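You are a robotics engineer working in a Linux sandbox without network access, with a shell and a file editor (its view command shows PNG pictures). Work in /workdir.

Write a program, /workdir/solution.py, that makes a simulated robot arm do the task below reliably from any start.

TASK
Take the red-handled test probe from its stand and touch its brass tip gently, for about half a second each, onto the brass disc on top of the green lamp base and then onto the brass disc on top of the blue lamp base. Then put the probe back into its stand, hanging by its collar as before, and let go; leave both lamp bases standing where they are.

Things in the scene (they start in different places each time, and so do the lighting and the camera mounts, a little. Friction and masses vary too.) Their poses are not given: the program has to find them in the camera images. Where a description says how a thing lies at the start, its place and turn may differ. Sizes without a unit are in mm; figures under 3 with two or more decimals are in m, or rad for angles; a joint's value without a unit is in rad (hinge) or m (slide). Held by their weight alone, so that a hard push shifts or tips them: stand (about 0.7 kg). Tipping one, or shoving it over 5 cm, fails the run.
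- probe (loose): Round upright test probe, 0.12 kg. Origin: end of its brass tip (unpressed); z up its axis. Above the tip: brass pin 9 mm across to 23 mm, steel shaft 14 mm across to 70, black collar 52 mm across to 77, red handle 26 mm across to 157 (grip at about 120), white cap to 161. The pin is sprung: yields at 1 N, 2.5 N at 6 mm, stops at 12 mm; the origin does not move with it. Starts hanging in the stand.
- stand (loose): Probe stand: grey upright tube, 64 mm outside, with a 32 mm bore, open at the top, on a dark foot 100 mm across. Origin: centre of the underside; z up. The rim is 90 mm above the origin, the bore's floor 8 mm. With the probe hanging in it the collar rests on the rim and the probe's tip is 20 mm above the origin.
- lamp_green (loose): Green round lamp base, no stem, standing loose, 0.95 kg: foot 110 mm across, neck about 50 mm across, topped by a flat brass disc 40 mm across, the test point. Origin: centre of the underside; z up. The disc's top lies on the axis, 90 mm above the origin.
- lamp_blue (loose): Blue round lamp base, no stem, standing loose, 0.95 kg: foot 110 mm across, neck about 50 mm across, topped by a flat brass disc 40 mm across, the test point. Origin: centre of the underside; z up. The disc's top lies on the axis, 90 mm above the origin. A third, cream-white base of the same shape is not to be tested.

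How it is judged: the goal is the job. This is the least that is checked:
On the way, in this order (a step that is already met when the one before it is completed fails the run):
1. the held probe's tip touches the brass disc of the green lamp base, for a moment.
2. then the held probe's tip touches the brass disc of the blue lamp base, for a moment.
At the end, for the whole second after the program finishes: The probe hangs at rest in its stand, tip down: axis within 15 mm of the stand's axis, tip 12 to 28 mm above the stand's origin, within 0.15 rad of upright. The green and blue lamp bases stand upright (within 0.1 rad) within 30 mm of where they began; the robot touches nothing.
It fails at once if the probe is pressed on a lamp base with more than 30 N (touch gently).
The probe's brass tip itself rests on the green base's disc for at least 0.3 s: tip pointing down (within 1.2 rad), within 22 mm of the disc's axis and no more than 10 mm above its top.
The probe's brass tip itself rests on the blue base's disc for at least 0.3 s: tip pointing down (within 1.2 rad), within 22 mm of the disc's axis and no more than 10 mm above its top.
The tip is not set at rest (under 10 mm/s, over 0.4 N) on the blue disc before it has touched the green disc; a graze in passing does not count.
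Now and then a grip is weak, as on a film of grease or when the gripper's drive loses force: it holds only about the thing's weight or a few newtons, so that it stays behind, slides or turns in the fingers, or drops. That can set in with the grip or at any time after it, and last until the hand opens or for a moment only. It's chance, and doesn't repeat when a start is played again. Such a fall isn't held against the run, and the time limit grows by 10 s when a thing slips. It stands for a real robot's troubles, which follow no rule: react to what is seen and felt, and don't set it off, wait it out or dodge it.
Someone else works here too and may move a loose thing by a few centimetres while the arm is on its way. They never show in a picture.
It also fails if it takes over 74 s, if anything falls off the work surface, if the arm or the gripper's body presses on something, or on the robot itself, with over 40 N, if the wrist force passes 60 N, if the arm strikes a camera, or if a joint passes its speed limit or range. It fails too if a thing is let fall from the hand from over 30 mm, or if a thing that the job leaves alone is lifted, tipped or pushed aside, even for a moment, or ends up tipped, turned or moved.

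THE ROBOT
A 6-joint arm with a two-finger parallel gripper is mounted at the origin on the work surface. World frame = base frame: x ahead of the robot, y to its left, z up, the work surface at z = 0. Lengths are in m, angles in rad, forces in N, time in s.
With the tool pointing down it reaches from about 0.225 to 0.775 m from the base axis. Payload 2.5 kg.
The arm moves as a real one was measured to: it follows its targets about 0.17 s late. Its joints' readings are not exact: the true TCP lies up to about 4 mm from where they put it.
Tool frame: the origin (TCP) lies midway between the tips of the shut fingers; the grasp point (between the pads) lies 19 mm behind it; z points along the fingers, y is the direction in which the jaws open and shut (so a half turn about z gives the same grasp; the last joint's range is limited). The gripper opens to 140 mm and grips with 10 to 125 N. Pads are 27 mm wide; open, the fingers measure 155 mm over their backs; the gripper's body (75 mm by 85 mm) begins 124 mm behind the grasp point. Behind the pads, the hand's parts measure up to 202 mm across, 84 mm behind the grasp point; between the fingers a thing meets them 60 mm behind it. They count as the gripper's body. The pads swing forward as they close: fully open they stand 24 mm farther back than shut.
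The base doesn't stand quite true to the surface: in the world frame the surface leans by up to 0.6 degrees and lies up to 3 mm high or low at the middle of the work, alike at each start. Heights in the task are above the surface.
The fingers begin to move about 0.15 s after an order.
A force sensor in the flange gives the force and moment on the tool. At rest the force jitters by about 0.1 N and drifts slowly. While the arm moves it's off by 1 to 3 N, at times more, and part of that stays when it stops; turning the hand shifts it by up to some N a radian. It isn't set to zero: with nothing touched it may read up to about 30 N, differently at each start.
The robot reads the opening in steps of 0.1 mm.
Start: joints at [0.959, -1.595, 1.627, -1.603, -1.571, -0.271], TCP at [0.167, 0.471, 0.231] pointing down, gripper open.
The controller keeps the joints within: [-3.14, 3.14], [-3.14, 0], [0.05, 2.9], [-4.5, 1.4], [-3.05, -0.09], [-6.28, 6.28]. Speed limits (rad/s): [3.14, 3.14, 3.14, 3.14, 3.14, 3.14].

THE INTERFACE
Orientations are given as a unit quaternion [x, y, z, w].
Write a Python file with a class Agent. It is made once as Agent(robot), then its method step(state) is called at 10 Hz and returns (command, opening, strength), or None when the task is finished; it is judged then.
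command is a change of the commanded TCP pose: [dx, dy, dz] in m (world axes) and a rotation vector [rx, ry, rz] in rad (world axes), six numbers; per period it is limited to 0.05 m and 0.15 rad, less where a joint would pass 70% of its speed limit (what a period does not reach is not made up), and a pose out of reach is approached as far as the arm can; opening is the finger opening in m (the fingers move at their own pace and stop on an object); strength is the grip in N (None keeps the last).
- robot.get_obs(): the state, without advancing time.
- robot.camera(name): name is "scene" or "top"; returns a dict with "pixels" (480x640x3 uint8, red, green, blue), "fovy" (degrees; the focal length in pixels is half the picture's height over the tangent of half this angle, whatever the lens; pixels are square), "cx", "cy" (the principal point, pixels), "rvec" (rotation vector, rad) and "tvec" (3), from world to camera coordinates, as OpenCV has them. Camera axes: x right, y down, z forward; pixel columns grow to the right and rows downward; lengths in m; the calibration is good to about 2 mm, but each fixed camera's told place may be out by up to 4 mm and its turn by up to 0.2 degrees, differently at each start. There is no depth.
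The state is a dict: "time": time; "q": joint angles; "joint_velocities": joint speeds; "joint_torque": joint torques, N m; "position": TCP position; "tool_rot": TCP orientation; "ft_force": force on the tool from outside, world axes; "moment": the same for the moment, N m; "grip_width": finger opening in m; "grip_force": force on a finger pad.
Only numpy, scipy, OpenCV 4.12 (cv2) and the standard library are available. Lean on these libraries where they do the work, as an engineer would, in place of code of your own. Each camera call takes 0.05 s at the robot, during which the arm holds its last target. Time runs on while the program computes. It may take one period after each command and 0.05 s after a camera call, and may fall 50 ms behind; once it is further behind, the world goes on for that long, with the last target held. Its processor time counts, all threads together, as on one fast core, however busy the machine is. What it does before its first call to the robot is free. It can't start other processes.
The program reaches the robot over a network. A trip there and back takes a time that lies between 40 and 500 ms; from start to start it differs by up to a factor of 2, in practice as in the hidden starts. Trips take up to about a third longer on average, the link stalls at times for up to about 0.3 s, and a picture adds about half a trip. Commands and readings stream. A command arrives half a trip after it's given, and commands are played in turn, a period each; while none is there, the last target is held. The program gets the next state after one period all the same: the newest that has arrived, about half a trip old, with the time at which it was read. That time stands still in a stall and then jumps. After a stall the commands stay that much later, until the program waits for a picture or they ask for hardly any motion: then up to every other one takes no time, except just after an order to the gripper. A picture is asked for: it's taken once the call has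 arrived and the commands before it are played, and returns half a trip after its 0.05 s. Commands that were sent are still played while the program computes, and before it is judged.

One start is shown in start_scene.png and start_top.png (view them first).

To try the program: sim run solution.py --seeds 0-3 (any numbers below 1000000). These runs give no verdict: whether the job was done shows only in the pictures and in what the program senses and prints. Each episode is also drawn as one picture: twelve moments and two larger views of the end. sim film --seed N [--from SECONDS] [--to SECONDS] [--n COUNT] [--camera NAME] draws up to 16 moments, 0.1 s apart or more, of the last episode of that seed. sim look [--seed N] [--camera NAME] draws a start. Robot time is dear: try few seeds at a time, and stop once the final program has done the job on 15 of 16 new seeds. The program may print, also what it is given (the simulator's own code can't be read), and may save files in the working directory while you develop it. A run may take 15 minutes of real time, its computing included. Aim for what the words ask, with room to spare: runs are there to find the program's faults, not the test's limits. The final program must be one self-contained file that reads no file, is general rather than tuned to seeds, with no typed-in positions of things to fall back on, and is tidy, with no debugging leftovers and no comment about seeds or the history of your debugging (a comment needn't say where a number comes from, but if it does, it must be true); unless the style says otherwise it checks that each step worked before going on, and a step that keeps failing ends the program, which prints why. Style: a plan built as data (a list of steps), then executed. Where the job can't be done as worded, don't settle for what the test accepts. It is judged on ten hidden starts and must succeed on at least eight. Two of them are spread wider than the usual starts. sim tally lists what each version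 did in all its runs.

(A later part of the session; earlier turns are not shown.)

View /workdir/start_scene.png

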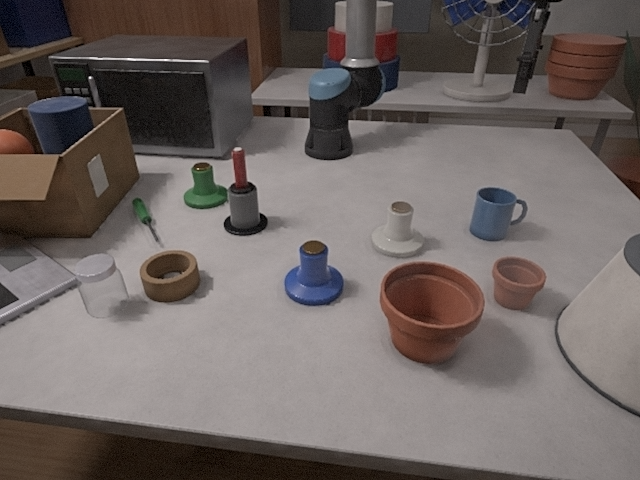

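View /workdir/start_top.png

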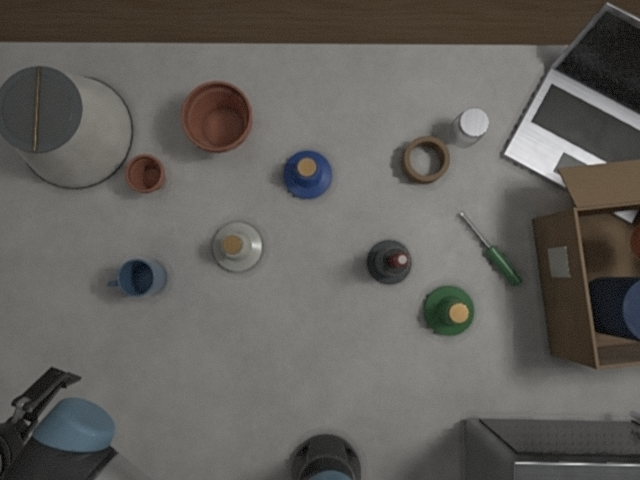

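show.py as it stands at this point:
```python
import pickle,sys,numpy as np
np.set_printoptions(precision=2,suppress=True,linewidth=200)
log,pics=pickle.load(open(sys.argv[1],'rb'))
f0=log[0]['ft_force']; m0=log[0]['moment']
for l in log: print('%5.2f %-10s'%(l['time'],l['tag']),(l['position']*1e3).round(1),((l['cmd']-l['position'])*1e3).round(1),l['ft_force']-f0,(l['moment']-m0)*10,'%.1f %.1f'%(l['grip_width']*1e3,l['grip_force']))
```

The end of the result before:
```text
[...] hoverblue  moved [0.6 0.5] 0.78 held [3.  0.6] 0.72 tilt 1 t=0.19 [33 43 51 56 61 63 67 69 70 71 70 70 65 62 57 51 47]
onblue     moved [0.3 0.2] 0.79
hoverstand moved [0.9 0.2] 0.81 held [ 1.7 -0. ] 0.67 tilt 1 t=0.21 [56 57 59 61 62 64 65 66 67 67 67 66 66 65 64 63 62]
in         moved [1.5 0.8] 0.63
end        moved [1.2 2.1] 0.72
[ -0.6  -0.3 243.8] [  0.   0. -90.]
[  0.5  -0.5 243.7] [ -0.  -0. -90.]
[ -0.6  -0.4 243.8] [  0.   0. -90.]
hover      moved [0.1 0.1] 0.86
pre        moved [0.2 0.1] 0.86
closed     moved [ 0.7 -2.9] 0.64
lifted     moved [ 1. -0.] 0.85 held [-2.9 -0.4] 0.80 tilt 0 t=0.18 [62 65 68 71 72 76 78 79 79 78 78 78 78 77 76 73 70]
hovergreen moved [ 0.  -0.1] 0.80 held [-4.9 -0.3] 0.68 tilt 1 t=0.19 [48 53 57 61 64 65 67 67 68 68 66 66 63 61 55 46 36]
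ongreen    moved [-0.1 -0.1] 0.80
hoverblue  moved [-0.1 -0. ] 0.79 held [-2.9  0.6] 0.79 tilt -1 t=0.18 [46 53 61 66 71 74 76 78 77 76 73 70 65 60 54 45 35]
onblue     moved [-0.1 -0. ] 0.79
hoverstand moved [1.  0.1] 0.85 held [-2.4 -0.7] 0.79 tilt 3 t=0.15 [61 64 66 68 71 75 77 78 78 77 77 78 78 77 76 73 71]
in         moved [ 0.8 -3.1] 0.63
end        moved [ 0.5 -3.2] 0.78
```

```bash
cd /workdir; cat > solution.py <<'E'
"""Touch a test probe to the green and then the blue lamp base, and hang it back in its stand.

PLAN lists the steps. Each is a generator method of Job that yields one command per period and
checks its own result; Agent executes the list, repeating a step that fails and splicing in a
remedy when the probe slips or falls.

Things are found by matching the outlines of their known shapes to the edges in a picture. The
top camera gives their places. The scene camera, which can see under the hand, tells whether they
have been moved since and how the probe sits in the fingers. Contacts are felt with the force sensor.
"""
import itertools
from collections import Counter, deque, namedtuple

import cv2
import numpy as np
from scipy.spatial.transform import Rotation

cv2.setNumThreads(1)

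# ------------------------------------------------------------------ the plan

Step = namedtuple("Step", "action args", defaults=[()])

PLAN = [
    Step("survey"),
    Step("take"),
    Step("touch", ("green",)),
    Step("touch", ("blue",)),
    Step("hang_up"),
]
MAX_FAILURES = 4        # of any one step


class Trouble(Exception):
    """A step did not work. It is tried again after the steps in `remedy`."""
    remedy = []


class Slipping(Trouble):
    remedy = [Step("hang_up"), Step("take")]


class Dropped(Trouble):
    remedy = [Step("retrieve")]


# ------------------------------------------------------------------ dimensions (m, rad, N, s)

PERIOD = 0.1
UP = np.array([0.0, 0.0, 1.0])
JAW = np.array([0.0, 1.0, 0.0])     # in the tool frame

TOP_HEIGHT = 0.090      # of the discs and of the stand's rim
HANG_HEIGHT = 0.020     # of the tip when the probe hangs in the stand
TRAVEL_HEIGHT = 0.145   # of the tip when the probe is carried
GRIP_AT = 0.120         # along the probe, from the tip
PAD_DEPTH = 0.019       # from the TCP back to the grasp point
HELD_WIDTH = (0.018, 0.032)
OPENING = 0.080
GRIP_FORCE = 20.0       # low enough for the handle to slide before a jam overloads the wrist
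JAW_TO_VIEW = np.radians(60)    # shows both the handle and any turn in the fingers to the camera

# A shape is a stack of round sections, in mm, each painted with weights for View's channels.
Section = namedtuple("Section", "z0 z1 r0 r1 paint")


def lamp_shape(colour):
    profile = [(0, 54), (8, 54), (21, 33), (50, 24.5), (86, 25.5)]
    body = [Section(z0, z1, r0, r1, {colour: 1}) for (z0, r0), (z1, r1) in itertools.pairwise(profile)]
    return body + [Section(86, 90, 20, 20, {"brass": 2})]


TUBE = [Section(0, 8, 50, 50, {"dark": 2}), Section(8, 90, 32, 32, {"dark": 1})]
EMPTY_STAND = TUBE + [Section(90, 90.1, 16, 16, {"dark": 3})]
LOADED_STAND = TUBE + [
    Section(90, 97, 26, 26, {"dark": 2}),
    Section(97, 177, 13, 13, {"red": 2, "dark": 1.5}),
    Section(177, 181, 10, 10, {}),
]
PROBE = [
    Section(0, 23, 4.5, 4.5, {"brass": 2, "outline": 0.5}),
    Section(23, 70, 7, 7, {"outline": 0.5}),
    Section(70, 77, 26, 26, {"outline": 1}),
    Section(77, 157, 13, 13, {"red": 2, "outline": 1}),
    Section(157, 161, 10, 10, {}),
]
SHAPES = {"stand": LOADED_STAND, "green": lamp_shape("green"), "blue": lamp_shape("blue")}
FINGERS = np.array(list(itertools.product([-0.014, 0.014], [-0.022, 0.022], [0.0, -0.12])))

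SURE_SCORE = 0.58       # an outline seen whole
FAIR_SCORE = 0.33       # an outline partly hidden, or in poor contrast


def unit(vector):
    return vector / np.linalg.norm(vector)


def heading(angle):
    return np.array([np.cos(angle), np.sin(angle), 0.0])


def azimuth(vector):
    return np.arctan2(vector[1], vector[0])


def wrap(angle):
    return (angle + np.pi) % (2 * np.pi) - np.pi


# ------------------------------------------------------------------ vision

Fit = namedtuple("Fit", "score origin axis")


def best(fits):
    return max(fits, key=lambda fit: fit.score)


def gradient(image):
    return np.dstack([cv2.Sobel(image, -1, 1, 0, scale=1 / 8), cv2.Sobel(image, -1, 0, 1, scale=1 / 8)])


def signless(field):
    """Double the angles of a gradient field, so that an edge is alike whichever side is darker."""
    x, y = field[..., 0], field[..., 1]
    return np.dstack([x * x - y * y, 2 * x * y]) / (np.hypot(x, y)[..., None] + 1e-6)


def peak_offset(before, peak, after):
    """Where the parabola through three samples has its top, from the middle one."""
    return np.clip((after - before) / max(2 * (2 * peak - before - after), 1e-6), -1, 1)


class View:
    """One calibrated picture, in which shapes are found by their edges."""

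    # channel: (value from red, green and blue; the slope per pixel that makes a clear edge)
    CHANNELS = {
        "green": (lambda r, g, b: (g - np.maximum(r, b)) / (r + g + b + 60), 0.012),
        "blue": (lambda r, g, b: (b - np.maximum(r, g)) / (r + g + b + 60), 0.015),
        "red": (lambda r, g, b: (r - g - np.abs(g - b)) / (r + g + b + 60), 0.015),
        "brass": (lambda r, g, b: (np.minimum(r, g) - b) / (r + g + b + 60), 0.012),
        "dark": (lambda r, g, b: -np.log(r + g + b + 90), 0.06),
        "outline": (lambda r, g, b: np.log(r + g + b + 90), 0.05),
    }
    BORDER = 150        # blank pixels around the edge maps
    SUBPIXELS = 3
    RING = np.array([heading(angle)[:2] for angle in np.linspace(0, 2 * np.pi, 32, endpoint=False)])

    def __init__(self, shot, pixel_offset=0.0):
        self.rot = Rotation.from_rotvec(shot["rvec"]).as_matrix()
        self.eye = -self.rot.T @ shot["tvec"]
        self.focal = len(shot["pixels"]) / 2 / np.tan(np.radians(shot["fovy"]) / 2)
        self.centre = np.array([shot["cx"], shot["cy"]]) + pixel_offset
        self.rgb = cv2.split(cv2.GaussianBlur(shot["pixels"].astype(np.float32), (0, 0), 0.7))
        self.edge_maps = {}

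    def project(self, points):
        local = (points - self.eye) @ self.rot.T
        return self.centre + self.focal * local[..., :2] / local[..., 2:]

    def back_project(self, pixel, point, normal=UP):
        """The point seen at `pixel` in the plane through `point`."""
        ray = np.append((pixel - self.centre) / self.focal, 1) @ self.rot
        return self.eye + ray * ((point - self.eye) @ normal) / (ray @ normal)

    def channel(self, name):
        return self.CHANNELS[name][0](*self.rgb)

    def edges(self, name):
        if name not in self.edge_maps:
            field = gradient(self.channel(name))
            field /= np.sqrt(field[..., :1] ** 2 + field[..., 1:] ** 2 + self.CHANNELS[name][1] ** 2)
            field = signless(field) if name == "outline" else field
            self.edge_maps[name] = cv2.copyMakeBorder(field, *[self.BORDER] * 4, cv2.BORDER_CONSTANT)
        return self.edge_maps[name]

    def outlines(self, shape, origin, axis):
        """Each section's pixels and paint, the farthest from the camera first."""
        side = unit(np.cross(axis, self.eye - origin + [0.01, 0.0, 0.0]))
        ring = self.RING @ np.array([side, np.cross(axis, side)])
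        level = 1e3 * (self.eye - origin) @ axis
        return [(self.project(origin + 1e-3 * np.vstack([s.z0 * axis + s.r0 * ring, s.z1 * axis + s.r1 * ring])),
                 s.paint) for s in sorted(shape, key=lambda s: -abs((s.z0 + s.z1) / 2 - level))]

    def match(self, shape, origin, axis, reach, hidden=None):
        """Slide the shape's picture by up to `reach` pixels; return the best score (0 to 1) and shift.

        Edges behind the hull of the points `hidden` are left out.
        """
        outlines = self.outlines(shape, origin, axis)
        extent = np.vstack([pixels for pixels, _ in outlines])
        low = np.floor(extent.min(0)).astype(int) - 3
        size = np.ceil(extent.max(0)).astype(int) + 4 - low
        start, stop = low - reach + self.BORDER, low + size + reach + self.BORDER
        if start.min() < 0 or (stop > np.array(self.rgb[0].shape[::-1]) + 2 * self.BORDER).any():
            return 0.0, np.zeros(2)

        def draw(layers):
            canvas = np.zeros(size[::-1] * self.SUBPIXELS, np.float32)
            for pixels, value in layers:
                corners = np.round(16 * ((pixels - low + 0.5) * self.SUBPIXELS - 0.5)).astype(np.int32)
                cv2.fillConvexPoly(canvas, cv2.convexHull(corners), value, shift=4)
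            return cv2.resize(canvas, tuple(size), interpolation=cv2.INTER_AREA)

        visible = 1 if hidden is None else 1 - cv2.dilate(draw([(self.project(hidden), 1)]), None)[..., None]
        scores, total = 0, 1e-6
        for name in sorted({name for _, paint in outlines for name in paint}):
            template = gradient(draw([(pixels, paint.get(name, 0)) for pixels, paint in outlines])) * visible
            template = signless(template) if name == "outline" else template
            total += np.hypot(template[..., 0], template[..., 1]).sum()
            window = self.edges(name)[start[1]:stop[1], start[0]:stop[0]]
            scores = scores + cv2.matchTemplate(window, template, cv2.TM_CCORR)
        _, top, _, (u, v) = cv2.minMaxLoc(scores[1:-1, 1:-1])
        fraction = [peak_offset(*scores[v + 1, u:u + 3]), peak_offset(*scores[v:v + 3, u + 1])]
        return top / total, np.array([u, v]) + 1 - reach + fraction

    def fit(self, shape, origin, reaches, axis=UP, normal=UP, hidden=None):
        """Move the shape in the plane of `normal` to its best match, once for each reach."""
        for reach in reaches:
            score, shift = self.match(shape, origin, axis, reach, hidden)
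            middle = origin + 0.05 * axis
            origin = origin + self.back_project(self.project(middle) + shift, middle, normal) - middle
        return Fit(score, origin, axis)

    def search(self, shape):
        """The best match for a shape standing anywhere within the arm's reach."""
        tiles = itertools.product(np.linspace(0.28, 0.72, 3), np.linspace(-0.44, 0.44, 5))
        rough = sorted((self.fit(shape, np.array([x, y, 0.0]), [54]) for x, y in tiles), key=lambda f: -f.score)
        return best(self.fit(shape, fit.origin, [8, 3]) for fit in rough[:4])


# ------------------------------------------------------------------ the arm

# A pose is [x, y, z, lean x, lean y, yaw]: the TCP, and the tool's turn from pointing straight
# down, as a yaw followed by a lean about a level axis. Straight lines in it make tame paths.
POINTING_DOWN = Rotation.from_euler("x", np.pi)


def rotation_of(pose):
    return Rotation.from_rotvec([pose[3], pose[4], 0]) * Rotation.from_euler("z", pose[5]) * POINTING_DOWN


def make_pose(position, rotation):
    lean = Rotation.align_vectors(rotation.apply(UP), -UP)[0]
    yaw = azimuth((lean.inv() * rotation).apply([1, 0, 0]))
    return np.array([*position, *lean.as_rotvec()[:2], yaw])


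def raised(pose, height):
    return pose + [0, 0, height, 0, 0, 0]


def joints_of(pose):
    """Joint angles of the arm (UR5e geometry, elbow up; the last up to a constant), NaN out of reach."""
    upper, fore, shoulder, offset, wrist, tool = 0.425, 0.3922, 0.1625, 0.1333, 0.0997, 0.3434
    x_axis, y_axis, z_axis = rotation_of(pose).as_matrix().T
    centre = pose[:3] - tool * z_axis
    with np.errstate(invalid="ignore"):
        base = azimuth(centre) - np.arcsin(offset / np.hypot(*centre[:2]))
        outward, left = heading(base), heading(base + np.pi / 2)
        link = unit(np.cross(z_axis, left))
        far, high = (centre - wrist * link) @ outward, (centre - wrist * link)[2] - shoulder
        elbow = np.arccos((far ** 2 + high ** 2 - upper ** 2 - fore ** 2) / (2 * upper * fore))
    lift = -np.arctan2(high, far) - np.arctan2(fore * np.sin(elbow), upper + fore * np.cos(elbow))
    pitch = -np.pi / 2 - np.arctan2(link[2], link @ outward) - lift - elbow
    return np.array([base, lift, elbow, pitch, -np.arccos(z_axis @ left), np.arctan2(link @ x_axis, link @ y_axis)])


class Arm:
    """Motions, as generators of commands. `state` is kept fresh by the Agent."""

    SPEED, ACCELERATION, TURN_RATE, JOINT_RATE = 0.42, 1.0, 1.3, 1.8
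    BUMP_FORCE = 18.0

    def __init__(self, state):
        self.state = state
        self.target = self.measured()
        self.opening, self.strength = OPENING, GRIP_FORCE
        self.holding = False

    def measured(self):
        return make_pose(self.state["position"], Rotation.from_quat(self.state["tool_rot"]))

    def grips_handle(self):
        return HELD_WIDTH[0] < self.state["grip_width"] < HELD_WIDTH[1]

    def command(self, pose):
        """Send one period's motion, then make sure that what was held still is."""
        turn = (rotation_of(pose) * rotation_of(self.target).inv()).as_rotvec()
        change = np.append(pose[:3] - self.target[:3], turn)
        self.target = pose
        yield change, self.opening, self.strength
        if self.holding and self.state["grip_width"] < HELD_WIDTH[0]:
            self.holding = False
            raise Dropped("the probe is gone from the fingers")

    def rest(self, seconds):
        """Stand still; return the mean force."""
        forces = []
        for _ in range(round(seconds / PERIOD)):
            yield from self.command(self.target)
            forces.append(self.state["ft_force"])
        return np.mean(forces, axis=0)

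    def wait_for(self, condition, seconds):
        for _ in range(round(seconds / PERIOD)):
            if condition():
                break
            yield from self.command(self.target)
        return condition()

    def settle(self, tolerance=0.001):
        """Wait for the arm to catch up with its target."""
        def arrived():
            return np.linalg.norm(self.state["position"] - self.target[:3]) < tolerance

        if not (yield from self.wait_for(arrived, 1.5)) and not (yield from self.wait_for(arrived, 1.0)):
            self.target = self.measured()
            raise Trouble("the arm did not reach its target")

    def move(self, goal, speed=SPEED):
        """Go smoothly and straight to a pose; back off if something is bumped."""
        start, change = self.target, goal - self.target
        change[5] = wrap(change[5])
        distance = np.linalg.norm(change[:3])
        joints = np.array([joints_of(start + share * change) for share in np.linspace(0, 1, 9)])
        if np.isnan(joints).any():
            raise Trouble("a pose is out of reach")
        joint_travel = 8 * np.abs(wrap(np.diff(joints, axis=0))).max()
        seconds = max(np.sqrt(6 * distance / self.ACCELERATION), 1.5 * distance / speed,
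                      1.5 * np.linalg.norm(change[3:]) / self.TURN_RATE, 1.5 * joint_travel / self.JOINT_RATE)
        free_force = self.state["ft_force"]
        shares = np.linspace(0, 1, int(seconds / PERIOD) + 2)[1:]
        path = [start + change * share ** 2 * (3 - 2 * share) for share in shares]
        for count, pose in enumerate(path):
            yield from self.command(pose)
            if np.linalg.norm(self.state["ft_force"] - free_force) > self.BUMP_FORCE:
                for earlier in reversed([start, *path[:count]][-7:]):
                    yield from self.command(earlier)
                raise Trouble("the hand bumped into something")

    def feel_down(self, depth, lead, force, free_force):
        """Sink by up to `depth`; return the TCP height at which `force` was felt, or None.

        The target never gets more than `lead` below the last reading, which bounds the overshoot
        however late the readings come.
        """
        floor = self.target[2] - depth
        lifts = deque([0.0, 0.0], maxlen=2)
        for _ in range(80):
            height = self.state["position"][2]
            lifts.append(self.state["ft_force"][2] - free_force[2])
            if min(lifts) > force or lifts[-1] > force + 2.0:
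                return height
            if height < floor + 0.0006:
                return None
            step = min(max(floor, height - lead, self.target[2] - lead / 3) - self.target[2], 0)
            yield from self.command(raised(self.target, step))
        raise Trouble("the arm does not sink")

    def go_to_height(self, height):
        yield from self.move(raised(self.target, height - self.target[2]))

    def close(self):
        self.opening = 0.0
        yield from self.wait_for(lambda: self.state["grip_width"] < HELD_WIDTH[1], 2.5)
        yield from self.rest(0.3)
        if not self.grips_handle():
            raise Trouble("the fingers did not close on the handle")
        self.holding = True

    def open(self, opening=OPENING):
        self.holding, self.opening = False, opening
        if not (yield from self.wait_for(lambda: self.state["grip_width"] > opening - 0.005, 2.5)):
            raise Trouble("the fingers did not open")


# ------------------------------------------------------------------ the steps

class Job:
    """What is known of the scene, and the steps that act on it."""

    def __init__(self, robot, arm):
        self.robot, self.arm = robot, arm
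        self.places = {}        # thing: its origin
        self.offsets = {}       # thing: pixels by which the scene camera differs from the top one there
        self.scene_eye = None
        self.tip = self.axis = None     # of the held probe, in the tool frame
        self.first_tip = self.first_axis = None

    # -- looking

    def survey(self):
        """Find the stand with the probe and both lamp bases."""
        top, scene = View(self.robot.camera("top")), View(self.robot.camera("scene"))
        matches = {}
        for name, shape in SHAPES.items():
            fit = top.search(shape)
            if fit.score < SURE_SCORE:
                raise Trouble(f"cannot find '{name}' (score {fit.score:.2f})")
            self.places[name] = fit.origin
            matches[name] = scene.match(shape, fit.origin, UP, 12)
        clearest = max(matches.values(), key=lambda match: match[0])[1]
        self.offsets = {name: shift if score > FAIR_SCORE else clearest for name, (score, shift) in matches.items()}
        self.scene_eye = scene.eye
        yield from self.arm.rest(PERIOD)

    def look_at(self, name):
        return View(self.robot.camera("scene"), self.offsets[name])

    def track(self, view, name, shape):
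        """Bring a thing's place up to date; return how far it has moved."""
        fit = view.fit(shape, self.places[name], [45, 4])
        if fit.score < FAIR_SCORE:
            raise Trouble(f"lost sight of '{name}' (score {fit.score:.2f})")
        moved = np.linalg.norm(fit.origin - self.places[name])
        if moved > 0.003:
            self.places[name] = fit.origin
        return moved

    def inspect_grip(self, view):
        """Measure how the probe sits in the fingers."""
        position, rotation = self.arm.target[:3], rotation_of(self.arm.target)
        jaw, axis = rotation.apply(JAW), rotation.apply(self.axis)
        pivot = position + rotation.apply(self.tip) + GRIP_AT * axis
        fingers = position + rotation.apply(FINGERS)
        normal = np.cross(jaw, axis)

        def turned(angle, reaches):
            new_axis = Rotation.from_rotvec(angle * jaw).apply(axis)
            return view.fit(PROBE, pivot - GRIP_AT * new_axis, reaches, new_axis, normal, fingers)

        fit = turned(0.0, [32, 3])
        other = best(turned(angle, [32, 3]) for angle in np.radians([-5, 5]))
        if other.score > fit.score + 0.02 or fit.score < FAIR_SCORE:
            other = best(turned(angle, [32, 3]) for angle in np.radians(np.arange(-24, 25, 3)))
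            fit = other if other.score > fit.score + 0.05 else fit
        if fit.score < FAIR_SCORE:
            raise Trouble(f"cannot see the probe in the hand (score {fit.score:.2f})")
        self.tip = rotation.inv().apply(fit.origin - position)
        self.axis = rotation.inv().apply(fit.axis)

    def slide(self):
        """How far the probe has slid out of the fingers since it was gripped."""
        return self.first_tip @ self.first_axis - self.tip @ self.axis

    # -- placing the hand

    def note_grip(self, tip, axis):
        self.tip, self.axis = self.first_tip, self.first_axis = tip, axis

    def pose_over(self, name, height):
        """The pose that holds the probe upright on a thing's axis, with its tip at `height`."""
        place = self.places[name]
        jaw = heading(azimuth(place - self.scene_eye) - JAW_TO_VIEW)
        rotation = Rotation.align_vectors([UP, jaw], [self.axis, JAW])[0]
        return make_pose(place + height * UP - rotation.apply(self.tip), rotation)

    def rise(self):
        """Lift the tip straight up to where it clears everything."""
        tip_height = self.arm.target[2] + rotation_of(self.arm.target).apply(self.tip)[2]
        if tip_height < TRAVEL_HEIGHT - 0.005:
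            yield from self.arm.move(raised(self.arm.target, TRAVEL_HEIGHT - tip_height))

    def aim(self, name, shape, height):
        """Bring the tip to `height` over a thing, steering by sight until it is in line."""
        yield from self.rise()
        yield from self.arm.move(self.pose_over(name, TRAVEL_HEIGHT))
        for _ in range(5):
            yield from self.arm.settle()
            view = self.look_at(name)
            self.track(view, name, shape)
            self.inspect_grip(view)
            if name != "stand" and self.slide() > 0.025:
                raise Slipping("the probe is sliding out of the fingers")
            goal = self.pose_over(name, height)
            error = np.linalg.norm((goal - self.arm.target)[:3])
            if np.linalg.norm((goal - self.arm.target)[:2]) > 0.012:
                yield from self.rise()
                goal = self.pose_over(name, TRAVEL_HEIGHT)
            yield from self.arm.move(goal)
            if error < 0.004:
                yield from self.arm.settle(0.0005)
                return
        raise Trouble(f"cannot line the tip up with '{name}'")

    # -- the steps proper

    def take(self):
        """Grip the probe in its stand and lift it out."""
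        self.note_grip((GRIP_AT - PAD_DEPTH) * UP, -UP)
        yield from self.arm.open()
        if np.linalg.norm((self.pose_over("stand", HANG_HEIGHT) - self.arm.target)[:2]) > 0.005:
            yield from self.rise()
            yield from self.arm.move(self.pose_over("stand", HANG_HEIGHT + 0.09))
        yield from self.arm.settle(0.005)
        if self.track(self.look_at("stand"), "stand", LOADED_STAND) > 0.003:
            yield from self.arm.move(self.pose_over("stand", HANG_HEIGHT + 0.09))
        yield from self.arm.move(self.pose_over("stand", HANG_HEIGHT))
        yield from self.arm.settle(0.003)
        if self.track(self.look_at("stand"), "stand", LOADED_STAND) > 0.005:
            raise Trouble("the stand was moved")
        yield from self.arm.close()
        yield from self.rise()
        yield from self.arm.settle()
        self.inspect_grip(self.look_at("stand"))
        if self.slide() > 0.008:
            raise Slipping("the probe slid as it was lifted")

    def touch(self, name):
        """Rest the tip on a lamp base's disc for half a second, with the pin's spring half pressed."""
        yield from self.aim(name, SHAPES[name], TOP_HEIGHT + 0.005)
        free_force = yield from self.arm.rest(0.3)
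        level = self.arm.target[2] - 0.005
        height = yield from self.arm.feel_down(0.015, 0.005, 1.1, free_force)
        if height is None:
            raise Trouble(f"felt no disc on '{name}'")
        pressed_force = yield from self.arm.rest(0.5)
        view = self.look_at(name)
        yield from self.rise()
        if self.track(view, name, SHAPES[name]) > 0.008:
            raise Trouble(f"'{name}' was moved from under the tip")
        if pressed_force[2] - free_force[2] < 1.0 or height > level + 0.005:
            raise Trouble(f"the tip did not rest on the disc of '{name}'")

    def hang_up(self):
        """Lower the probe into its stand until the collar rests on the rim, and let go."""
        yield from self.aim("stand", EMPTY_STAND, TOP_HEIGHT + 0.008)
        free_force = yield from self.arm.rest(0.2)
        if (yield from self.arm.feel_down(0.036, 0.007, 2.5, free_force)) is not None:
            raise Trouble("the probe caught on the stand's rim")
        yield from self.arm.move(self.pose_over("stand", HANG_HEIGHT + 0.005))
        yield from self.arm.settle()
        height = yield from self.arm.feel_down(0.012, 0.0018, 2.0, free_force)
        if height is not None:
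            yield from self.arm.go_to_height(height)
        if self.track(self.look_at("stand"), "stand", LOADED_STAND) > 0.008:
            raise Trouble("the probe is not in its stand")
        yield from self.arm.open()
        yield from self.arm.move(raised(self.arm.target, 0.09))
        yield from self.arm.settle(0.005)
        self.track(self.look_at("stand"), "stand", LOADED_STAND)

    def retrieve(self):
        yield from self.arm.rest(0.1)
        raise Trouble("todo")


class Agent:
    """Executes PLAN."""

    def __init__(self, robot):
        self.robot = robot
        self.arm = self.job = self.commands = None

    def step(self, state):
        if self.commands is None:
            self.arm = Arm(state)
            self.job = Job(self.robot, self.arm)
            self.commands = self.execute(PLAN)
        self.arm.state = state
        return next(self.commands, None)

    def execute(self, plan):
        todo, failures = deque(plan), Counter()
        while todo:
            step = todo[0]
            label = " ".join([step.action, *step.args])
            try:
                yield from getattr(self.job, step.action)(*step.args)
            except Trouble as trouble:
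                print(f"{self.arm.state['time']:.1f} s, {label}: {trouble}")
                failures[step] += 1
                if failures[step] >= MAX_FAILURES:
                    print(f"Giving up: '{label}' failed {MAX_FAILURES} times.")
                    return
                if step.action in ("take", "retrieve") and trouble.remedy:
                    todo.popleft()
                todo.extendleft(reversed(trouble.remedy))
            else:
                print(f"{self.arm.state['time']:.1f} s, {label}: done")
                todo.popleft()
E
cat > devtail.py <<'E'

# ---- development wrapper
import pickle, os, time as _t
_A=Agent
class _R:
    def __init__(s,r,a): s.r=r; s.a=a
    def camera(s,n):
        c=s.r.camera(n); s.a.pics.append(dict(shot=c,name=n,t=s.a.arm.state['time'],target=s.a.arm.target.copy(),tip=s.a.job.tip,axis=s.a.job.axis,places=dict(s.a.job.places),offsets=dict(s.a.job.offsets))); return c
    def get_obs(s): return s.r.get_obs()
NOTES=[]
def _wrap(cls,name,fmt):
    f=getattr(cls,name)
    def g(s,*a,**k):
        r=f(s,*a,**k); NOTES.append('%.1f %s'%(s.arm.state['time'],fmt(s,a,r))); return r
    setattr(cls,name,g)
_fit=View.fit; _last=[]
def _f(s,*a,**k):
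    r=_fit(s,*a,**k); _last.append(r.score); return r
View.fit=_f
_wrap(Job,'track',lambda s,a,r:'track %s %.1f sc %.2f'%(a[1],r*1e3,_last[-1]))
_wrap(Job,'inspect_grip',lambda s,a,r:'grip tip %s tilt %.0f sc %s'%((s.tip*1e3).round(1),np.degrees(np.arctan2(s.axis[0],-s.axis[2])),np.round(_last[-3:],2)))
class Agent(_A):
    def __init__(s,r):
        s.pics=[]; s.log=[]; super().__init__(_R(r,s)); s.weak=False
    def tamper(s,st,c): return c
    def step(s,st):
        try: c=super().step(st)
        except Exception:
            import traceback; print(traceback.format_exc()); c=None
        if c is not None: c=s.tamper(st,c)
        s.log.append(dict(st,cmd=s.arm.target[:3].copy(),tag='H' if s.arm.holding else ''))
        if c is None or st['time']>95:
            n='/workdir/logs/r%d.pkl'%os.getpid(); pickle.dump((s.log,s.pics,NOTES),open(n,'wb'))
            h=[l['grip_force'] for l in s.log if l['tag']=='H']
            print(n,'grip force',np.percentile(h,[0,5,50]).round(1) if h else '', 'max moved %.1f'%max([float(x.split()[3]) for x in NOTES if 'track' in x]+[0])); return None
        return c
E
cat solution.py devtail.py > dev.py
python3 - <<'E'
import pickle,numpy as np,time
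from solution import *
log,pics=pickle.load(open('logs/e2183.pkl','rb'))
for l in log[::60]: print((joints_of(make_pose(l['position'],Rotation.from_quat(l['tool_rot'])))-l['q']).round(3))
import glob
for f in sorted(glob.glob('data/*')):
    d=pickle.load(open(f,'rb')); t=time.process_time(); T=View(d['top']); print([(round(x.score,2),(x.origin[:2]*1e3).round().tolist()) for x in map(T.search,SHAPES.values())],round(time.process_time()-t,2))
E
sim run dev.py --seeds 3-6
```

```text
[ 1.000e-03  1.000e-03 -1.000e-03  0.000e+00 -0.000e+00  1.572e+00]
[ 2.000e-03  1.000e-03 -1.000e-03  0.000e+00  0.000e+00  1.573e+00]
[ 1.000e-03  1.000e-03 -1.000e-03  0.000e+00 -0.000e+00  1.572e+00]
[ 1.000e-03  1.000e-03 -1.000e-03  0.000e+00  0.000e+00  1.572e+00]
[ 2.000e-03  1.000e-03 -1.000e-03 -0.000e+00  0.000e+00  1.573e+00]
[ 2.000e-03  1.000e-03 -1.000e-03 -0.000e+00  0.000e+00  1.573e+00]
[(np.float32(0.76), [542.0, 65.0]), (np.float32(0.8), [546.0, 234.0]), (np.float32(0.87), [560.0, -317.0])] 0.86
[(np.float32(0.75), [505.0, -54.0]), (np.float32(0.79), [687.0, -33.0]), (np.float32(0.9), [405.0, -252.0])] 0.83
[(np.float32(0.78), [481.0, -39.0]), (np.float32(0.81), [498.0, -365.0]), (np.float32(0.92), [520.0, 286.0])] 0.83
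[(np.float32(0.8), [429.0, 6.0]), (np.float32(0.8), [701.0, -159.0]), (np.float32(0.93), [474.0, 320.0])] 0.71
[(np.float32(0.8), [497.0, -53.0]), (np.float32(0.78), [704.0, -53.0]), (np.float32(0.89), [427.0, -325.0])] 0.79
[(np.float32(0.8), [527.0, -118.0]), (np.float32(0.82), [511.0, -273.0]), (np.float32(0.92), [613.0, -5.0])] 0.78
[(np.float32(0.77), [549.0, -73.0]), (np.float32(0.83), [555.0, 348.0]), (np.float32(0.92), [465.0, -251.0])] 0.79
[(np.float32(0.81), [549.0, -38.0]), (np.float32(0.81), [697.0, 12.0]), (np.float32(0.92), [367.0, 210.0])] 0.79
[(np.float32(0.73), [549.0, 65.0]), (np.float32(0.74), [598.0, -78.0]), (np.float32(0.87), [412.0, -253.0])] 0.75
[(np.float32(0.8), [499.0, 89.0]), (np.float32(0.82), [479.0, -219.0]), (np.float32(0.92), [597.0, -4.0])] 0.71
[(np.float32(0.81), [503.0, 155.0]), (np.float32(0.81), [598.0, -29.0]), (np.float32(0.92), [403.0, -203.0])] 0.8
[(np.float32(0.81), [555.0, -116.0]), (np.float32(0.83), [542.0, 196.0]), (np.float32(0.92), [713.0, -94.0])] 0.6
seed 3: ran (32.05 s, 0.22 s of it while the program computed)
  peaks (forces smoothed over 0.04 s; joint_speed as a share of its limit): {'wrist_N': 14.92, 'joint_speed': 0.55}
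  printed:
    0.7 s, survey: done
    8.8 s, take: done
    14.5 s, touch green: done
    20.8 s, touch blue: done
    30.4 s, hang_up: done
    /workdir/logs/r8854.pkl grip force [20.2 20.2 20.2] max moved 1.7
seed 4: ran (29.97 s, 0.17 s of it while the program computed)
  peaks (forces smoothed over 0.04 s; joint_speed as a share of its limit): {'wrist_N': 13.15, 'joint_speed': 0.55}
  printed:
    0.5 s, survey: done
    8.2 s, take: done
    13.8 s, touch green: done
    20.2 s, touch blue: done
    28.5 s, hang_up: done
    /workdir/logs/r8851.pkl grip force [21.7 21.7 21.8] max moved 0.9
seed 5: ran (9.78 s, 0.19 s of it while the program computed)
  peaks (forces smoothed over 0.04 s; joint_speed as a share of its limit): {'wrist_N': 1.37, 'joint_speed': 0.54}
  printed:
    0.8 s, survey: done
    7.9 s, take: the probe is gone from the fingers
    8.0 s, retrieve: todo
    8.1 s, retrieve: todo
    8.1 s, retrieve: todo
    8.3 s, retrieve: todo
    Giving up: 'retrieve' failed 4 times.
    /workdir/logs/r8852.pkl grip force [1.8 1.9 2.8] max moved 0.4
seed 6: ran (30.2 s, 0.19 s of it while the program computed)
  peaks (forces smoothed over 0.04 s; joint_speed as a share of its limit): {'wrist_N': 11.47, 'joint_speed': 0.55}
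  printed:
    0.6 s, survey: done
    8.0 s, take: done
    13.3 s, touch green: done
    19.3 s, touch blue: done
    28.6 s, hang_up: done
    /workdir/logs/r8856.pkl grip force [20.1 20.1 20.1] max moved 1.1
seed 3 drawn, picture: /workdir/pics/film_22_3.png
seed 4 drawn, picture: /workdir/pics/film_22_4.png
seed 5 drawn, picture: /workdir/pics/film_22_5.png
seed 6 drawn, picture: /workdir/pics/film_22_6.png
4 run
```

```bash
cd /workdir; cat > show.py <<'E'
import pickle,sys,numpy as np
np.set_printoptions(precision=1,suppress=True,linewidth=200)
log,pics,notes=pickle.load(open(sys.argv[1],'rb'))
print('\n'.join(notes))
if len(sys.argv)>2:
  a,b=map(float,sys.argv[2:4]); L=[l for l in log if a<=l['time']<=b]; f0=L[0]['ft_force']
  for l in L: print('%5.2f %s'%(l['time'],l['tag']),(l['position']*1e3),((l['cmd']-l['position'])*1e3),l['ft_force']-f0,'%.1f %.1f'%(l['grip_width']*1e3,l['grip_force']))
E
python3 show.py logs/r8852.pkl 5 8; python3 show.py logs/r8854.pkl 12 15;  python3 show.py logs/r8854.pkl 22 30 | grep -v -e track -e grip; python3 show.py logs/r8851.pkl;python3 show.py logs/r8856.pkl
```

View /workdir/pics/film_22_5.png

```text
4.9 track stand 0.2 sc 0.73
6.2 track stand 0.4 sc 0.73
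 5.22  [548.8 -37.6 211. ] [  0.   -0.  -14.1] [0. 0. 0.] 80.0 0.0
 5.32  [548.9 -37.6 210.6] [ -0.    0.  -28.1] [ 0.3 -0.3  0.2] 80.0 0.0
 5.42  [549.  -37.6 207.7] [ -0.1   0.  -41.7] [ 1.2 -0.6  0.3] 80.0 0.0
 5.53  [549.1 -37.7 199.7] [ -0.2   0.1 -50.2] [ 0.6 -1.1  0.3] 80.0 0.0
 5.62  [549.1 -37.7 188. ] [ -0.3   0.1 -53. ] [ 0.1 -1.2 -0.3] 80.0 0.0
 5.72  [549.2 -37.7 173.3] [ -0.3   0.1 -48.4] [1.1 0.4 0.5] 80.0 0.0
 5.83  [549.1 -37.7 157.5] [ -0.3   0.1 -36.5] [ 0.3 -1.4  1.5] 80.0 0.0
 5.92  [549.  -37.7 142.8] [ -0.2   0.1 -21.8] [-0.1 -1.4 -0.6] 80.0 0.0
 6.00  [548.9 -37.6 133.8] [ -0.    0.  -12.8] [ 0.6 -1.2 -0.6] 80.0 0.0
 6.12  [548.7 -37.6 124.8] [ 0.1 -0.  -3.8] [ 0.4 -0.9 -0.9] 80.0 0.0
 6.22  [548.8 -37.6 122.2] [ 0.1 -0.  -1.2] [ 0.1 -1.3 -0.4] 80.0 0.0
 6.51  [548.8 -37.6 121. ] [ 0. -0. -0.] [ 0.3 -1.1 -0.4] 80.0 0.0
 6.62  [548.8 -37.6 121. ] [-0.  0. -0.] [ 0.3 -1.  -0.4] 80.0 0.0
 6.72  [548.8 -37.6 121. ] [-0.  0. -0.] [ 0.3 -1.3 -0.5] 66.0 0.0
 6.82  [548.8 -37.6 121. ] [-0.  0. -0.] [ 0.5 -0.7 -0.1] 41.0 0.0
 6.92  [548.8 -37.6 121. ] [-0.  0. -0.] [ 0.2 -0.9 -0.6] 25.3 22.1
 7.02  [548.8 -37.6 121. ] [-0.  0. -0.] [ 0.5 -0.8 -0.3] 25.3 22.1
 7.11  [548.8 -37.6 121. ] [ 0. -0.  0.] [ 0.4 -0.7 -0.5] 25.3 22.1
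 7.22 H [548.8 -37.6 121. ] [ 0.  -0.   4.3] [ 0.3 -1.4 -0.6] 25.9 3.3
 7.32 H [548.8 -37.6 121. ] [ 0.  -0.  15.8] [ 0.3 -0.8 -0.1] 25.9 2.8
 7.40 H [548.7 -37.6 121.1] [ 0.1 -0.  32.3] [ 0.6 -1.4 -0.5] 25.9 2.8
 7.52 H [548.7 -37.6 124.2] [ 0.1 -0.  48.9] [ 0.5 -0.6 -1.8] 25.9 2.7
 7.62 H [548.7 -37.6 132.2] [ 0.1 -0.  61.6] [-0.1 -2.2 -2.5] 25.9 2.3
 7.71 H [548.8 -37.6 144.3] [-0.  -0.  69.3] [ 0.  -1.8 -1.9] 25.9 1.8
 7.81 H [549.  -37.7 161.4] [-0.2  0.1 68.9] [ 0.2 -0.5 -1.9] 25.7 2.8
 7.92  [549.2 -37.7 182.4] [-0.4  0.1 47.9] [ 1.4 -1.3 -1.2] 17.6 0.0
5.1 track stand 0.1 sc 0.85
6.5 track stand 0.2 sc 0.85
8.8 grip tip [ -0.   -4.4 100.9] tilt 0 sc [0.8  0.68 0.73]
10.5 track green 0.1 sc 0.81
10.5 grip tip [  0.   -4.8 100. ] tilt -0 sc [0.64 0.54 0.64]
11.7 track green 0.1 sc 0.79
11.7 grip tip [ 0.  -5.7 99.2] tilt -0 sc [0.68 0.6  0.64]
14.5 track green 0.1 sc 0.80
16.4 track blue 0.2 sc 0.79
16.4 grip tip [  0.   -5.2 101.6] tilt -0 sc [0.81 0.68 0.74]
17.6 track blue 0.4 sc 0.78
17.6 grip tip [  0.   -5.1 102. ] tilt -0 sc [0.69 0.63 0.67]
20.8 track blue 0.3 sc 0.79
22.2 track stand 0.9 sc 0.84
22.2 grip tip [  0.   -4.3 100.7] tilt -0 sc [0.8  0.7  0.74]
23.5 track stand 0.6 sc 0.84
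23.5 grip tip [  0.   -4.5 100.8] tilt -0 sc [0.76 0.65 0.71]
28.6 track stand 1.7 sc 0.62
30.4 track stand 0.1 sc 0.85
12.03 H [ 506.7 -269.8  194.9] [-0.7  0.4 -0.8] [0. 0. 0.] 25.4 20.3
12.13 H [ 506.7 -269.8  194.9] [-0.6  0.4 -0.7] [0.5 0.2 0. ] 25.4 20.3
12.22 H [ 506.3 -269.6  194.5] [-0.3  0.2 -0.3] [0.  0.3 0.1] 25.4 20.3
12.33 H [ 506.1 -269.4  194.2] [-0.1  0.  -0. ] [ 0.7 -0.1 -0.2] 25.4 20.3
12.43 H [ 506.  -269.4  194.1] [ 0.  -0.   0.1] [ 0.5  0.  -0.1] 25.4 20.3
12.53 H [ 506.  -269.4  194.1] [ 0.  -0.  -1.6] [ 0.2  0.3 -0.1] 25.4 20.3
12.63 H [ 506.  -269.4  194.1] [ 0.  -0.  -3.2] [ 0.3  0.1 -0. ] 25.4 20.3
12.73 H [ 506.  -269.4  194. ] [ 0.  -0.  -4.9] [ 0.3 -0.1  0.1] 25.4 20.3
12.82 H [ 506.  -269.4  193.4] [ 0. -0. -5.] [0.4 0.1 0.4] 25.4 20.3
12.92 H [ 506.  -269.4  192.2] [ 0. -0. -5.] [ 1.1  0.5 -0.1] 25.4 20.3
12.99 H [ 506.  -269.4  191.2] [ 0. -0. -5.] [0.3 0.6 1. ] 25.4 20.4
13.12 H [ 506.  -269.4  189.5] [ 0.  -0.  -3.3] [-0.4  0.5  1.6] 25.4 20.4
13.23 H [ 506.  -269.4  188.3] [ 0.  -0.  -2.1] [-0.   0.   1.9] 25.4 20.4
13.30 H [ 506.  -269.4  187.6] [ 0.  -0.  -1.4] [-0.2  0.3  2.2] 25.4 20.4
13.42 H [ 506.  -269.4  186.7] [ 0.   0.  -0.5] [-0.1  0.4  2. ] 25.4 20.4
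13.53 H [ 506.  -269.4  186.4] [ 0.  -0.  -0.2] [0.1 0.6 2.2] 25.4 20.5
13.62 H [ 506.  -269.4  186.3] [ 0.  -0.   4.2] [-0.   0.5  2.4] 25.4 20.5
13.94 H [ 506.  -269.4  186.3] [ 0.   0.  14.9] [-0.   0.6  2.3] 25.4 20.5
14.05 H [ 506.  -269.4  186.3] [ 0.  -0.  28.8] [0.2 0.6 2.2] 25.4 20.5
14.16 H [ 506.  -269.4  188.2] [ 0.1 -0.  40.9] [-0.1  0.9  1.3] 25.4 20.4
14.28 H [ 505.9 -269.3  195.3] [ 0.1 -0.1 44.6] [ 0.2  0.4 -2.1] 25.4 20.2
14.38 H [ 506.  -269.4  206.1] [ 0. -0. 38.] [ 0.7  0.1 -0.7] 25.4 20.2
14.47 H [ 506.1 -269.5  219. ] [ 1.4  4.  25.2] [ 0.4  0.3 -0.5] 25.4 20.2
14.57 H [ 506.2 -269.5  230.1] [ 5.6 15.  14.1] [ 0.5 -0.5 -0.1] 25.4 20.2
14.66 H [ 506.2 -269.5  237.9] [12.1 31.8  6.2] [ 0.1 -0.1 -0.2] 25.4 20.2
14.78 H [ 506.8 -267.8  242.4] [19.8 51.7  1.7] [-0.  -0.9 -0.3] 25.4 20.2
14.88 H [ 509.  -261.9  243.5] [27.2 70.8  0.6] [-0.4 -1.2  0. ] 25.4 20.2
14.93 H [ 511.4 -255.8  243.7] [35.4 92.2  0.4] [-0.6 -1.4  0.1] 25.4 20.2
14.93 H [ 511.4 -255.8  243.7] [ 46.4 120.8   0.4] [-0.6 -1.4  0.1] 25.4 20.2
22.01 H [ 527.2 -109.7  247. ] [-3.9 -5.   0. ] [0. 0. 0.] 25.4 20.2
22.11 H [ 524.5 -113.1  247. ] [-1.3 -1.6  0. ] [ 0.5 -0.6 -0.3] 25.4 20.2
22.18 H [ 523.7 -114.1  246.9] [-0.5 -0.7 -3.5] [ 0.2 -0.1  0.2] 25.4 20.2
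22.57 H [ 523.2 -114.7  246.9] [  0.2  -0.2 -12.4] [0.2 0.6 0.6] 25.4 20.2
22.66 H [ 523.2 -114.7  246.8] [  0.3  -0.3 -24. ] [0.4 0.6 0.7] 25.4 20.2
22.76 H [ 523.3 -114.7  245.1] [  0.4  -0.4 -33.9] [0.9 0.7 1.2] 25.4 20.2
22.86 H [ 523.4 -114.8  239.9] [  0.4  -0.4 -37.6] [0.8 0.1 0.5] 25.4 20.2
22.97 H [ 523.5 -115.   230.2] [  0.3  -0.3 -31.5] [ 0.8 -0.1  1.4] 25.4 20.2
23.06 H [ 523.6 -115.1  220.4] [  0.2  -0.2 -21.7] [0.4 0.8 0.1] 25.4 20.2
23.17 H [ 523.7 -115.1  210. ] [  0.1  -0.1 -11.3] [ 0.   0.1 -0.1] 25.4 20.2
23.26 H [ 523.7 -115.2  203.6] [ 0.2 -0.1 -4.9] [0.4 0.3 0.3] 25.4 20.2
23.37 H [ 523.7 -115.2  200.1] [ 0.1 -0.1 -1.4] [ 0.6 -0.6  0.7] 25.4 20.2
23.46 H [ 523.7 -115.2  199.1] [-0.1  0.1 -0.3] [ 0.5 -0.2  0.2] 25.4 20.2
23.80 H [ 523.8 -115.2  198.6] [-0.1  0.1  0.2] [0.3 0.1 0.4] 25.4 20.2
23.89 H [ 523.8 -115.2  198.6] [-0.1  0.1  0.2] [ 0.5  0.4 -0.1] 25.4 20.2
23.99 H [ 523.7 -115.2  198.7] [-0.   0.  -2.2] [0.1 0.1 0.5] 25.4 20.2
24.10 H [ 523.6 -115.1  198.7] [ 0.  -0.  -4.5] [ 0.1 -0.2  0.5] 25.4 20.2
24.21 H [ 523.6 -115.1  198.6] [ 0.  -0.  -6.8] [0.4 0.2 0.6] 25.4 20.2
24.30 H [ 523.6 -115.1  197.7] [ 0. -0. -7.] [-0.3  0.5  0.7] 25.4 20.2
24.40 H [ 523.6 -115.1  195.8] [ 0. -0. -7.] [-0.2  0.3  0.6] 25.4 20.2
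24.50 H [ 523.6 -115.1  193.6] [ 0.1 -0.  -7. ] [0.2 0.1 0.6] 25.4 20.2
24.61 H [ 523.6 -115.1  191.7] [ 0.1 -0.  -7. ] [0.2 0.3 0.7] 25.4 20.2
24.71 H [ 523.6 -115.1  190.1] [ 0. -0. -7.] [ 0.2 -0.4  0.8] 25.4 20.2
24.81 H [ 523.6 -115.1  188.2] [ 0. -0. -7.] [-0.1 -0.   0.2] 25.4 20.2
24.89 H [ 523.6 -115.1  186.5] [ 0.1 -0.  -7. ] [-0.3  0.1 -0.1] 25.4 20.2
25.01 H [ 523.6 -115.1  184.5] [ 0.1 -0.  -7. ] [-0.   0.6  1.1] 25.4 20.2
25.11 H [ 523.6 -115.1  182.7] [ 0.1 -0.  -7. ] [0.1 1.  0.7] 25.4 20.2
25.21 H [ 523.6 -115.1  181. ] [ 0.1 -0.  -7. ] [-0.1  0.1  0.9] 25.4 20.2
25.27 H [ 523.6 -115.1  179.8] [ 0. -0. -7.] [0.3 0.4 0.6] 25.4 20.2
25.39 H [ 523.6 -115.1  177.6] [ 0.1 -0.  -7. ] [0.  0.3 0.5] 25.4 20.2
25.50 H [ 523.6 -115.1  175.6] [ 0.1 -0.  -7. ] [-0.2 -0.1  0.3] 25.4 20.2
25.61 H [ 523.6 -115.1  173.9] [ 0.1 -0.  -7. ] [-0.1 -0.   0.3] 25.4 20.2
25.71 H [ 523.6 -115.1  172.2] [ 0. -0. -7.] [-0.1 -0.5  0.8] 25.4 20.2
25.81 H [ 523.6 -115.1  170.3] [ 0.1 -0.  -7. ] [0.5 0.5 0.7] 25.4 20.2
25.91 H [ 523.6 -115.1  168.4] [ 0.1 -0.  -5.6] [ 0.4 -0.4  1.1] 25.4 20.2
26.00 H [ 523.6 -115.1  166.8] [ 0.1 -0.  -4. ] [ 0.2  0.4 -0.1] 25.4 20.2
26.11 H [ 523.6 -115.1  164.9] [ 0.1 -0.  -2.1] [-0.1  0.7  0.2] 25.4 20.2
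26.20 H [ 523.6 -115.1  163.6] [ 0.1 -0.  -0.8] [0.1 0.5 0.5] 25.4 20.2
26.31 H [ 523.6 -115.1  163. ] [ 0.1 -0.  -4. ] [0.1 0.1 0. ] 25.4 20.2
26.41 H [ 523.6 -115.1  162.8] [  0.1  -0.  -13. ] [-0.   0.5  0.7] 25.4 20.2
26.50 H [ 523.6 -115.1  162.7] [  0.1  -0.  -23.9] [-0.   0.6  0.7] 25.4 20.2
26.59 H [ 523.7 -115.1  161.6] [ -0.    0.  -31.9] [0.2 0.2 1.1] 25.4 20.2
26.71 H [ 523.8 -115.2  156. ] [ -0.1   0.  -30.2] [ 0.2 -0.1  1.5] 25.4 20.2
26.80 H [ 523.8 -115.2  148.3] [ -0.1   0.  -22.5] [ 0.6 -0.3  0.7] 25.4 20.2
26.91 H [ 523.7 -115.1  138.1] [ -0.    0.  -12.3] [ 0.5 -0.   0.4] 25.4 20.2
27.01 H [ 523.5 -115.1  130.9] [ 0.1 -0.1 -5.1] [ 0.1  0.2 -0.2] 25.4 20.2
27.09 H [ 523.5 -115.1  127.8] [ 0.1 -0.1 -1.9] [-0.1 -0.  -0. ] 25.4 20.2
27.21 H [ 523.5 -115.1  126.2] [ 0.1 -0.  -1. ] [ 0.1 -0.3  0.2] 25.4 20.2
27.30 H [ 523.6 -115.1  125.9] [ 0.1 -0.  -1.3] [-0.5 -0.5 -0. ] 25.4 20.2
27.41 H [ 523.6 -115.1  125.8] [ 0.1 -0.  -1.7] [-0.4 -0.7  0.1] 25.4 20.2
27.50 H [ 523.6 -115.1  125.5] [ 0.1 -0.  -1.8] [-0.2 -0.1 -0.3] 25.4 20.2
27.60 H [ 523.6 -115.1  125.1] [ 0.1 -0.  -1.8] [-0.  -0.6 -0.2] 25.4 20.2
27.71 H [ 523.6 -115.1  124.5] [ 0.1 -0.  -1.8] [ 0.1 -0.9 -0.1] 25.4 20.2
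27.80 H [ 523.6 -115.1  124. ] [ 0.1 -0.  -1.8] [-0.2 -0.5  0.2] 25.4 20.2
27.91 H [ 523.6 -115.1  123.6] [ 0.1 -0.  -1.8] [-0.1 -1.   0.6] 25.4 20.2
28.00 H [ 523.6 -115.1  123.1] [ 0.1 -0.  -1.8] [ 0.2 -1.   0.1] 25.4 20.2
28.11 H [ 523.6 -115.1  122.6] [ 0.1 -0.  -1.8] [-0.1 -0.8  0.3] 25.4 20.2
28.20 H [ 523.6 -115.1  122.1] [ 0.1 -0.  -1.8] [-0.1 -0.6  0.3] 25.4 20.2
28.31 H [ 523.6 -115.1  121.6] [ 0.1 -0.  -1.8] [ 0.1 -0.3  0.3] 25.4 20.2
28.38 H [ 523.6 -115.1  121.3] [ 0.1 -0.  -1.8] [ 0.1 -0.6  0.4] 25.4 20.2
28.51 H [ 523.8 -115.1  121. ] [-0.1  0.   0. ] [-1.2  1.1  7.6] 25.4 20.7
28.60  [ 523.9 -115.2  120.9] [-0.3  0.1  0.1] [-2.5  1.  12.7] 25.4 21.3
28.93  [ 523.9 -115.2  121. ] [-0.2  0.1 -0. ] [ 0.8 -0.2  2.6] 25.4 20.4
29.04  [ 523.8 -115.2  121. ] [-0.1  0.1 -0.1] [ 0.7 -0.1  2.4] 25.4 20.4
29.11  [ 523.8 -115.2  121. ] [-0.1  0.1 -0.1] [0.7 0.3 1.7] 26.2 0.4
29.23  [ 523.7 -115.1  120.9] [-0.  0.  0.] [0.2 0.3 1.3] 56.1 0.0
29.34  [ 523.7 -115.1  121. ] [-0.   0.   3.9] [0.4 0.1 1.7] 79.4 0.0
29.44  [ 523.7 -115.1  121. ] [-0.   0.  14.1] [0.5 0.4 1.2] 80.0 0.0
29.52  [ 523.6 -115.1  121. ] [ 0.  -0.  28.5] [0.4 0.1 1.1] 80.0 0.0
29.64  [ 523.5 -115.1  123.1] [ 0.1 -0.  42.8] [ 0.1  0.4 -0.2] 80.0 0.0
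29.73  [ 523.5 -115.1  128.1] [ 0.1 -0.1 54.4] [-0.2  0.3  0. ] 80.0 0.0
29.83  [ 523.7 -115.1  139. ] [-0.1  0.  57.9] [0.  0.2 0.7] 80.0 0.0
29.93  [ 523.7 -115.1  150.8] [-0.1  0.  56.3] [ 1.3 -0.   0.7] 80.0 0.0
4.7 track stand 0.4 sc 0.56
5.9 track stand 0.9 sc 0.58
8.2 grip tip [ 0.  -1.2 98.9] tilt -0 sc [0.71 0.63 0.6 ]
10.3 track green 0.4 sc 0.49
10.3 grip tip [ 0.  -2.5 99.1] tilt -0 sc [0.77 0.68 0.64]
11.4 track green 0.6 sc 0.47
11.4 grip tip [ 0.  -2.6 98.8] tilt -0 sc [0.63 0.61 0.54]
13.8 track green 0.6 sc 0.48
16.4 track blue 0.2 sc 0.77
16.4 grip tip [  0.    0.6 100.3] tilt -0 sc [0.62 0.58 0.57]
17.5 track blue 0.2 sc 0.76
17.5 grip tip [  0.    0.  100.4] tilt -0 sc [0.57 0.53 0.53]
20.2 track blue 0.4 sc 0.77
21.7 track stand 0.2 sc 0.55
21.7 grip tip [ 0.  -1.3 98.7] tilt -0 sc [0.72 0.64 0.61]
22.7 track stand 0.3 sc 0.54
22.7 grip tip [ 0.  -1.  98.6] tilt -0 sc [0.68 0.61 0.58]
26.8 track stand 0.9 sc 0.37
28.5 track stand 0.3 sc 0.57
4.4 track stand 0.3 sc 0.62
5.7 track stand 1.0 sc 0.62
8.0 grip tip [ -0.   -3.7 100. ] tilt 0 sc [0.67 0.56 0.58]
9.6 track green 0.2 sc 0.69
9.6 grip tip [-0.  -3.8 99.4] tilt 0 sc [0.79 0.68 0.68]
10.8 track green 0.2 sc 0.68
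10.8 grip tip [-0.  -4.  99.6] tilt 0 sc [0.73 0.65 0.63]
13.3 track green 0.1 sc 0.69
15.0 track blue 0.1 sc 0.78
15.0 grip tip [ -0.   -3.6 100.9] tilt 0 sc [0.65 0.57 0.63]
16.3 track blue 0.2 sc 0.76
16.3 grip tip [ -0.   -3.9 100.1] tilt 0 sc [0.58 0.51 0.59]
19.3 track blue 0.5 sc 0.78
21.3 track stand 1.1 sc 0.65
21.3 grip tip [-0.  -4.  99.8] tilt 0 sc [0.66 0.55 0.58]
22.5 track stand 1.1 sc 0.64
22.5 grip tip [-0.  -3.8 99.5] tilt 0 sc [0.68 0.6  0.61]
26.9 track stand 1.0 sc 0.41
28.6 track stand 0.3 sc 0.62
```

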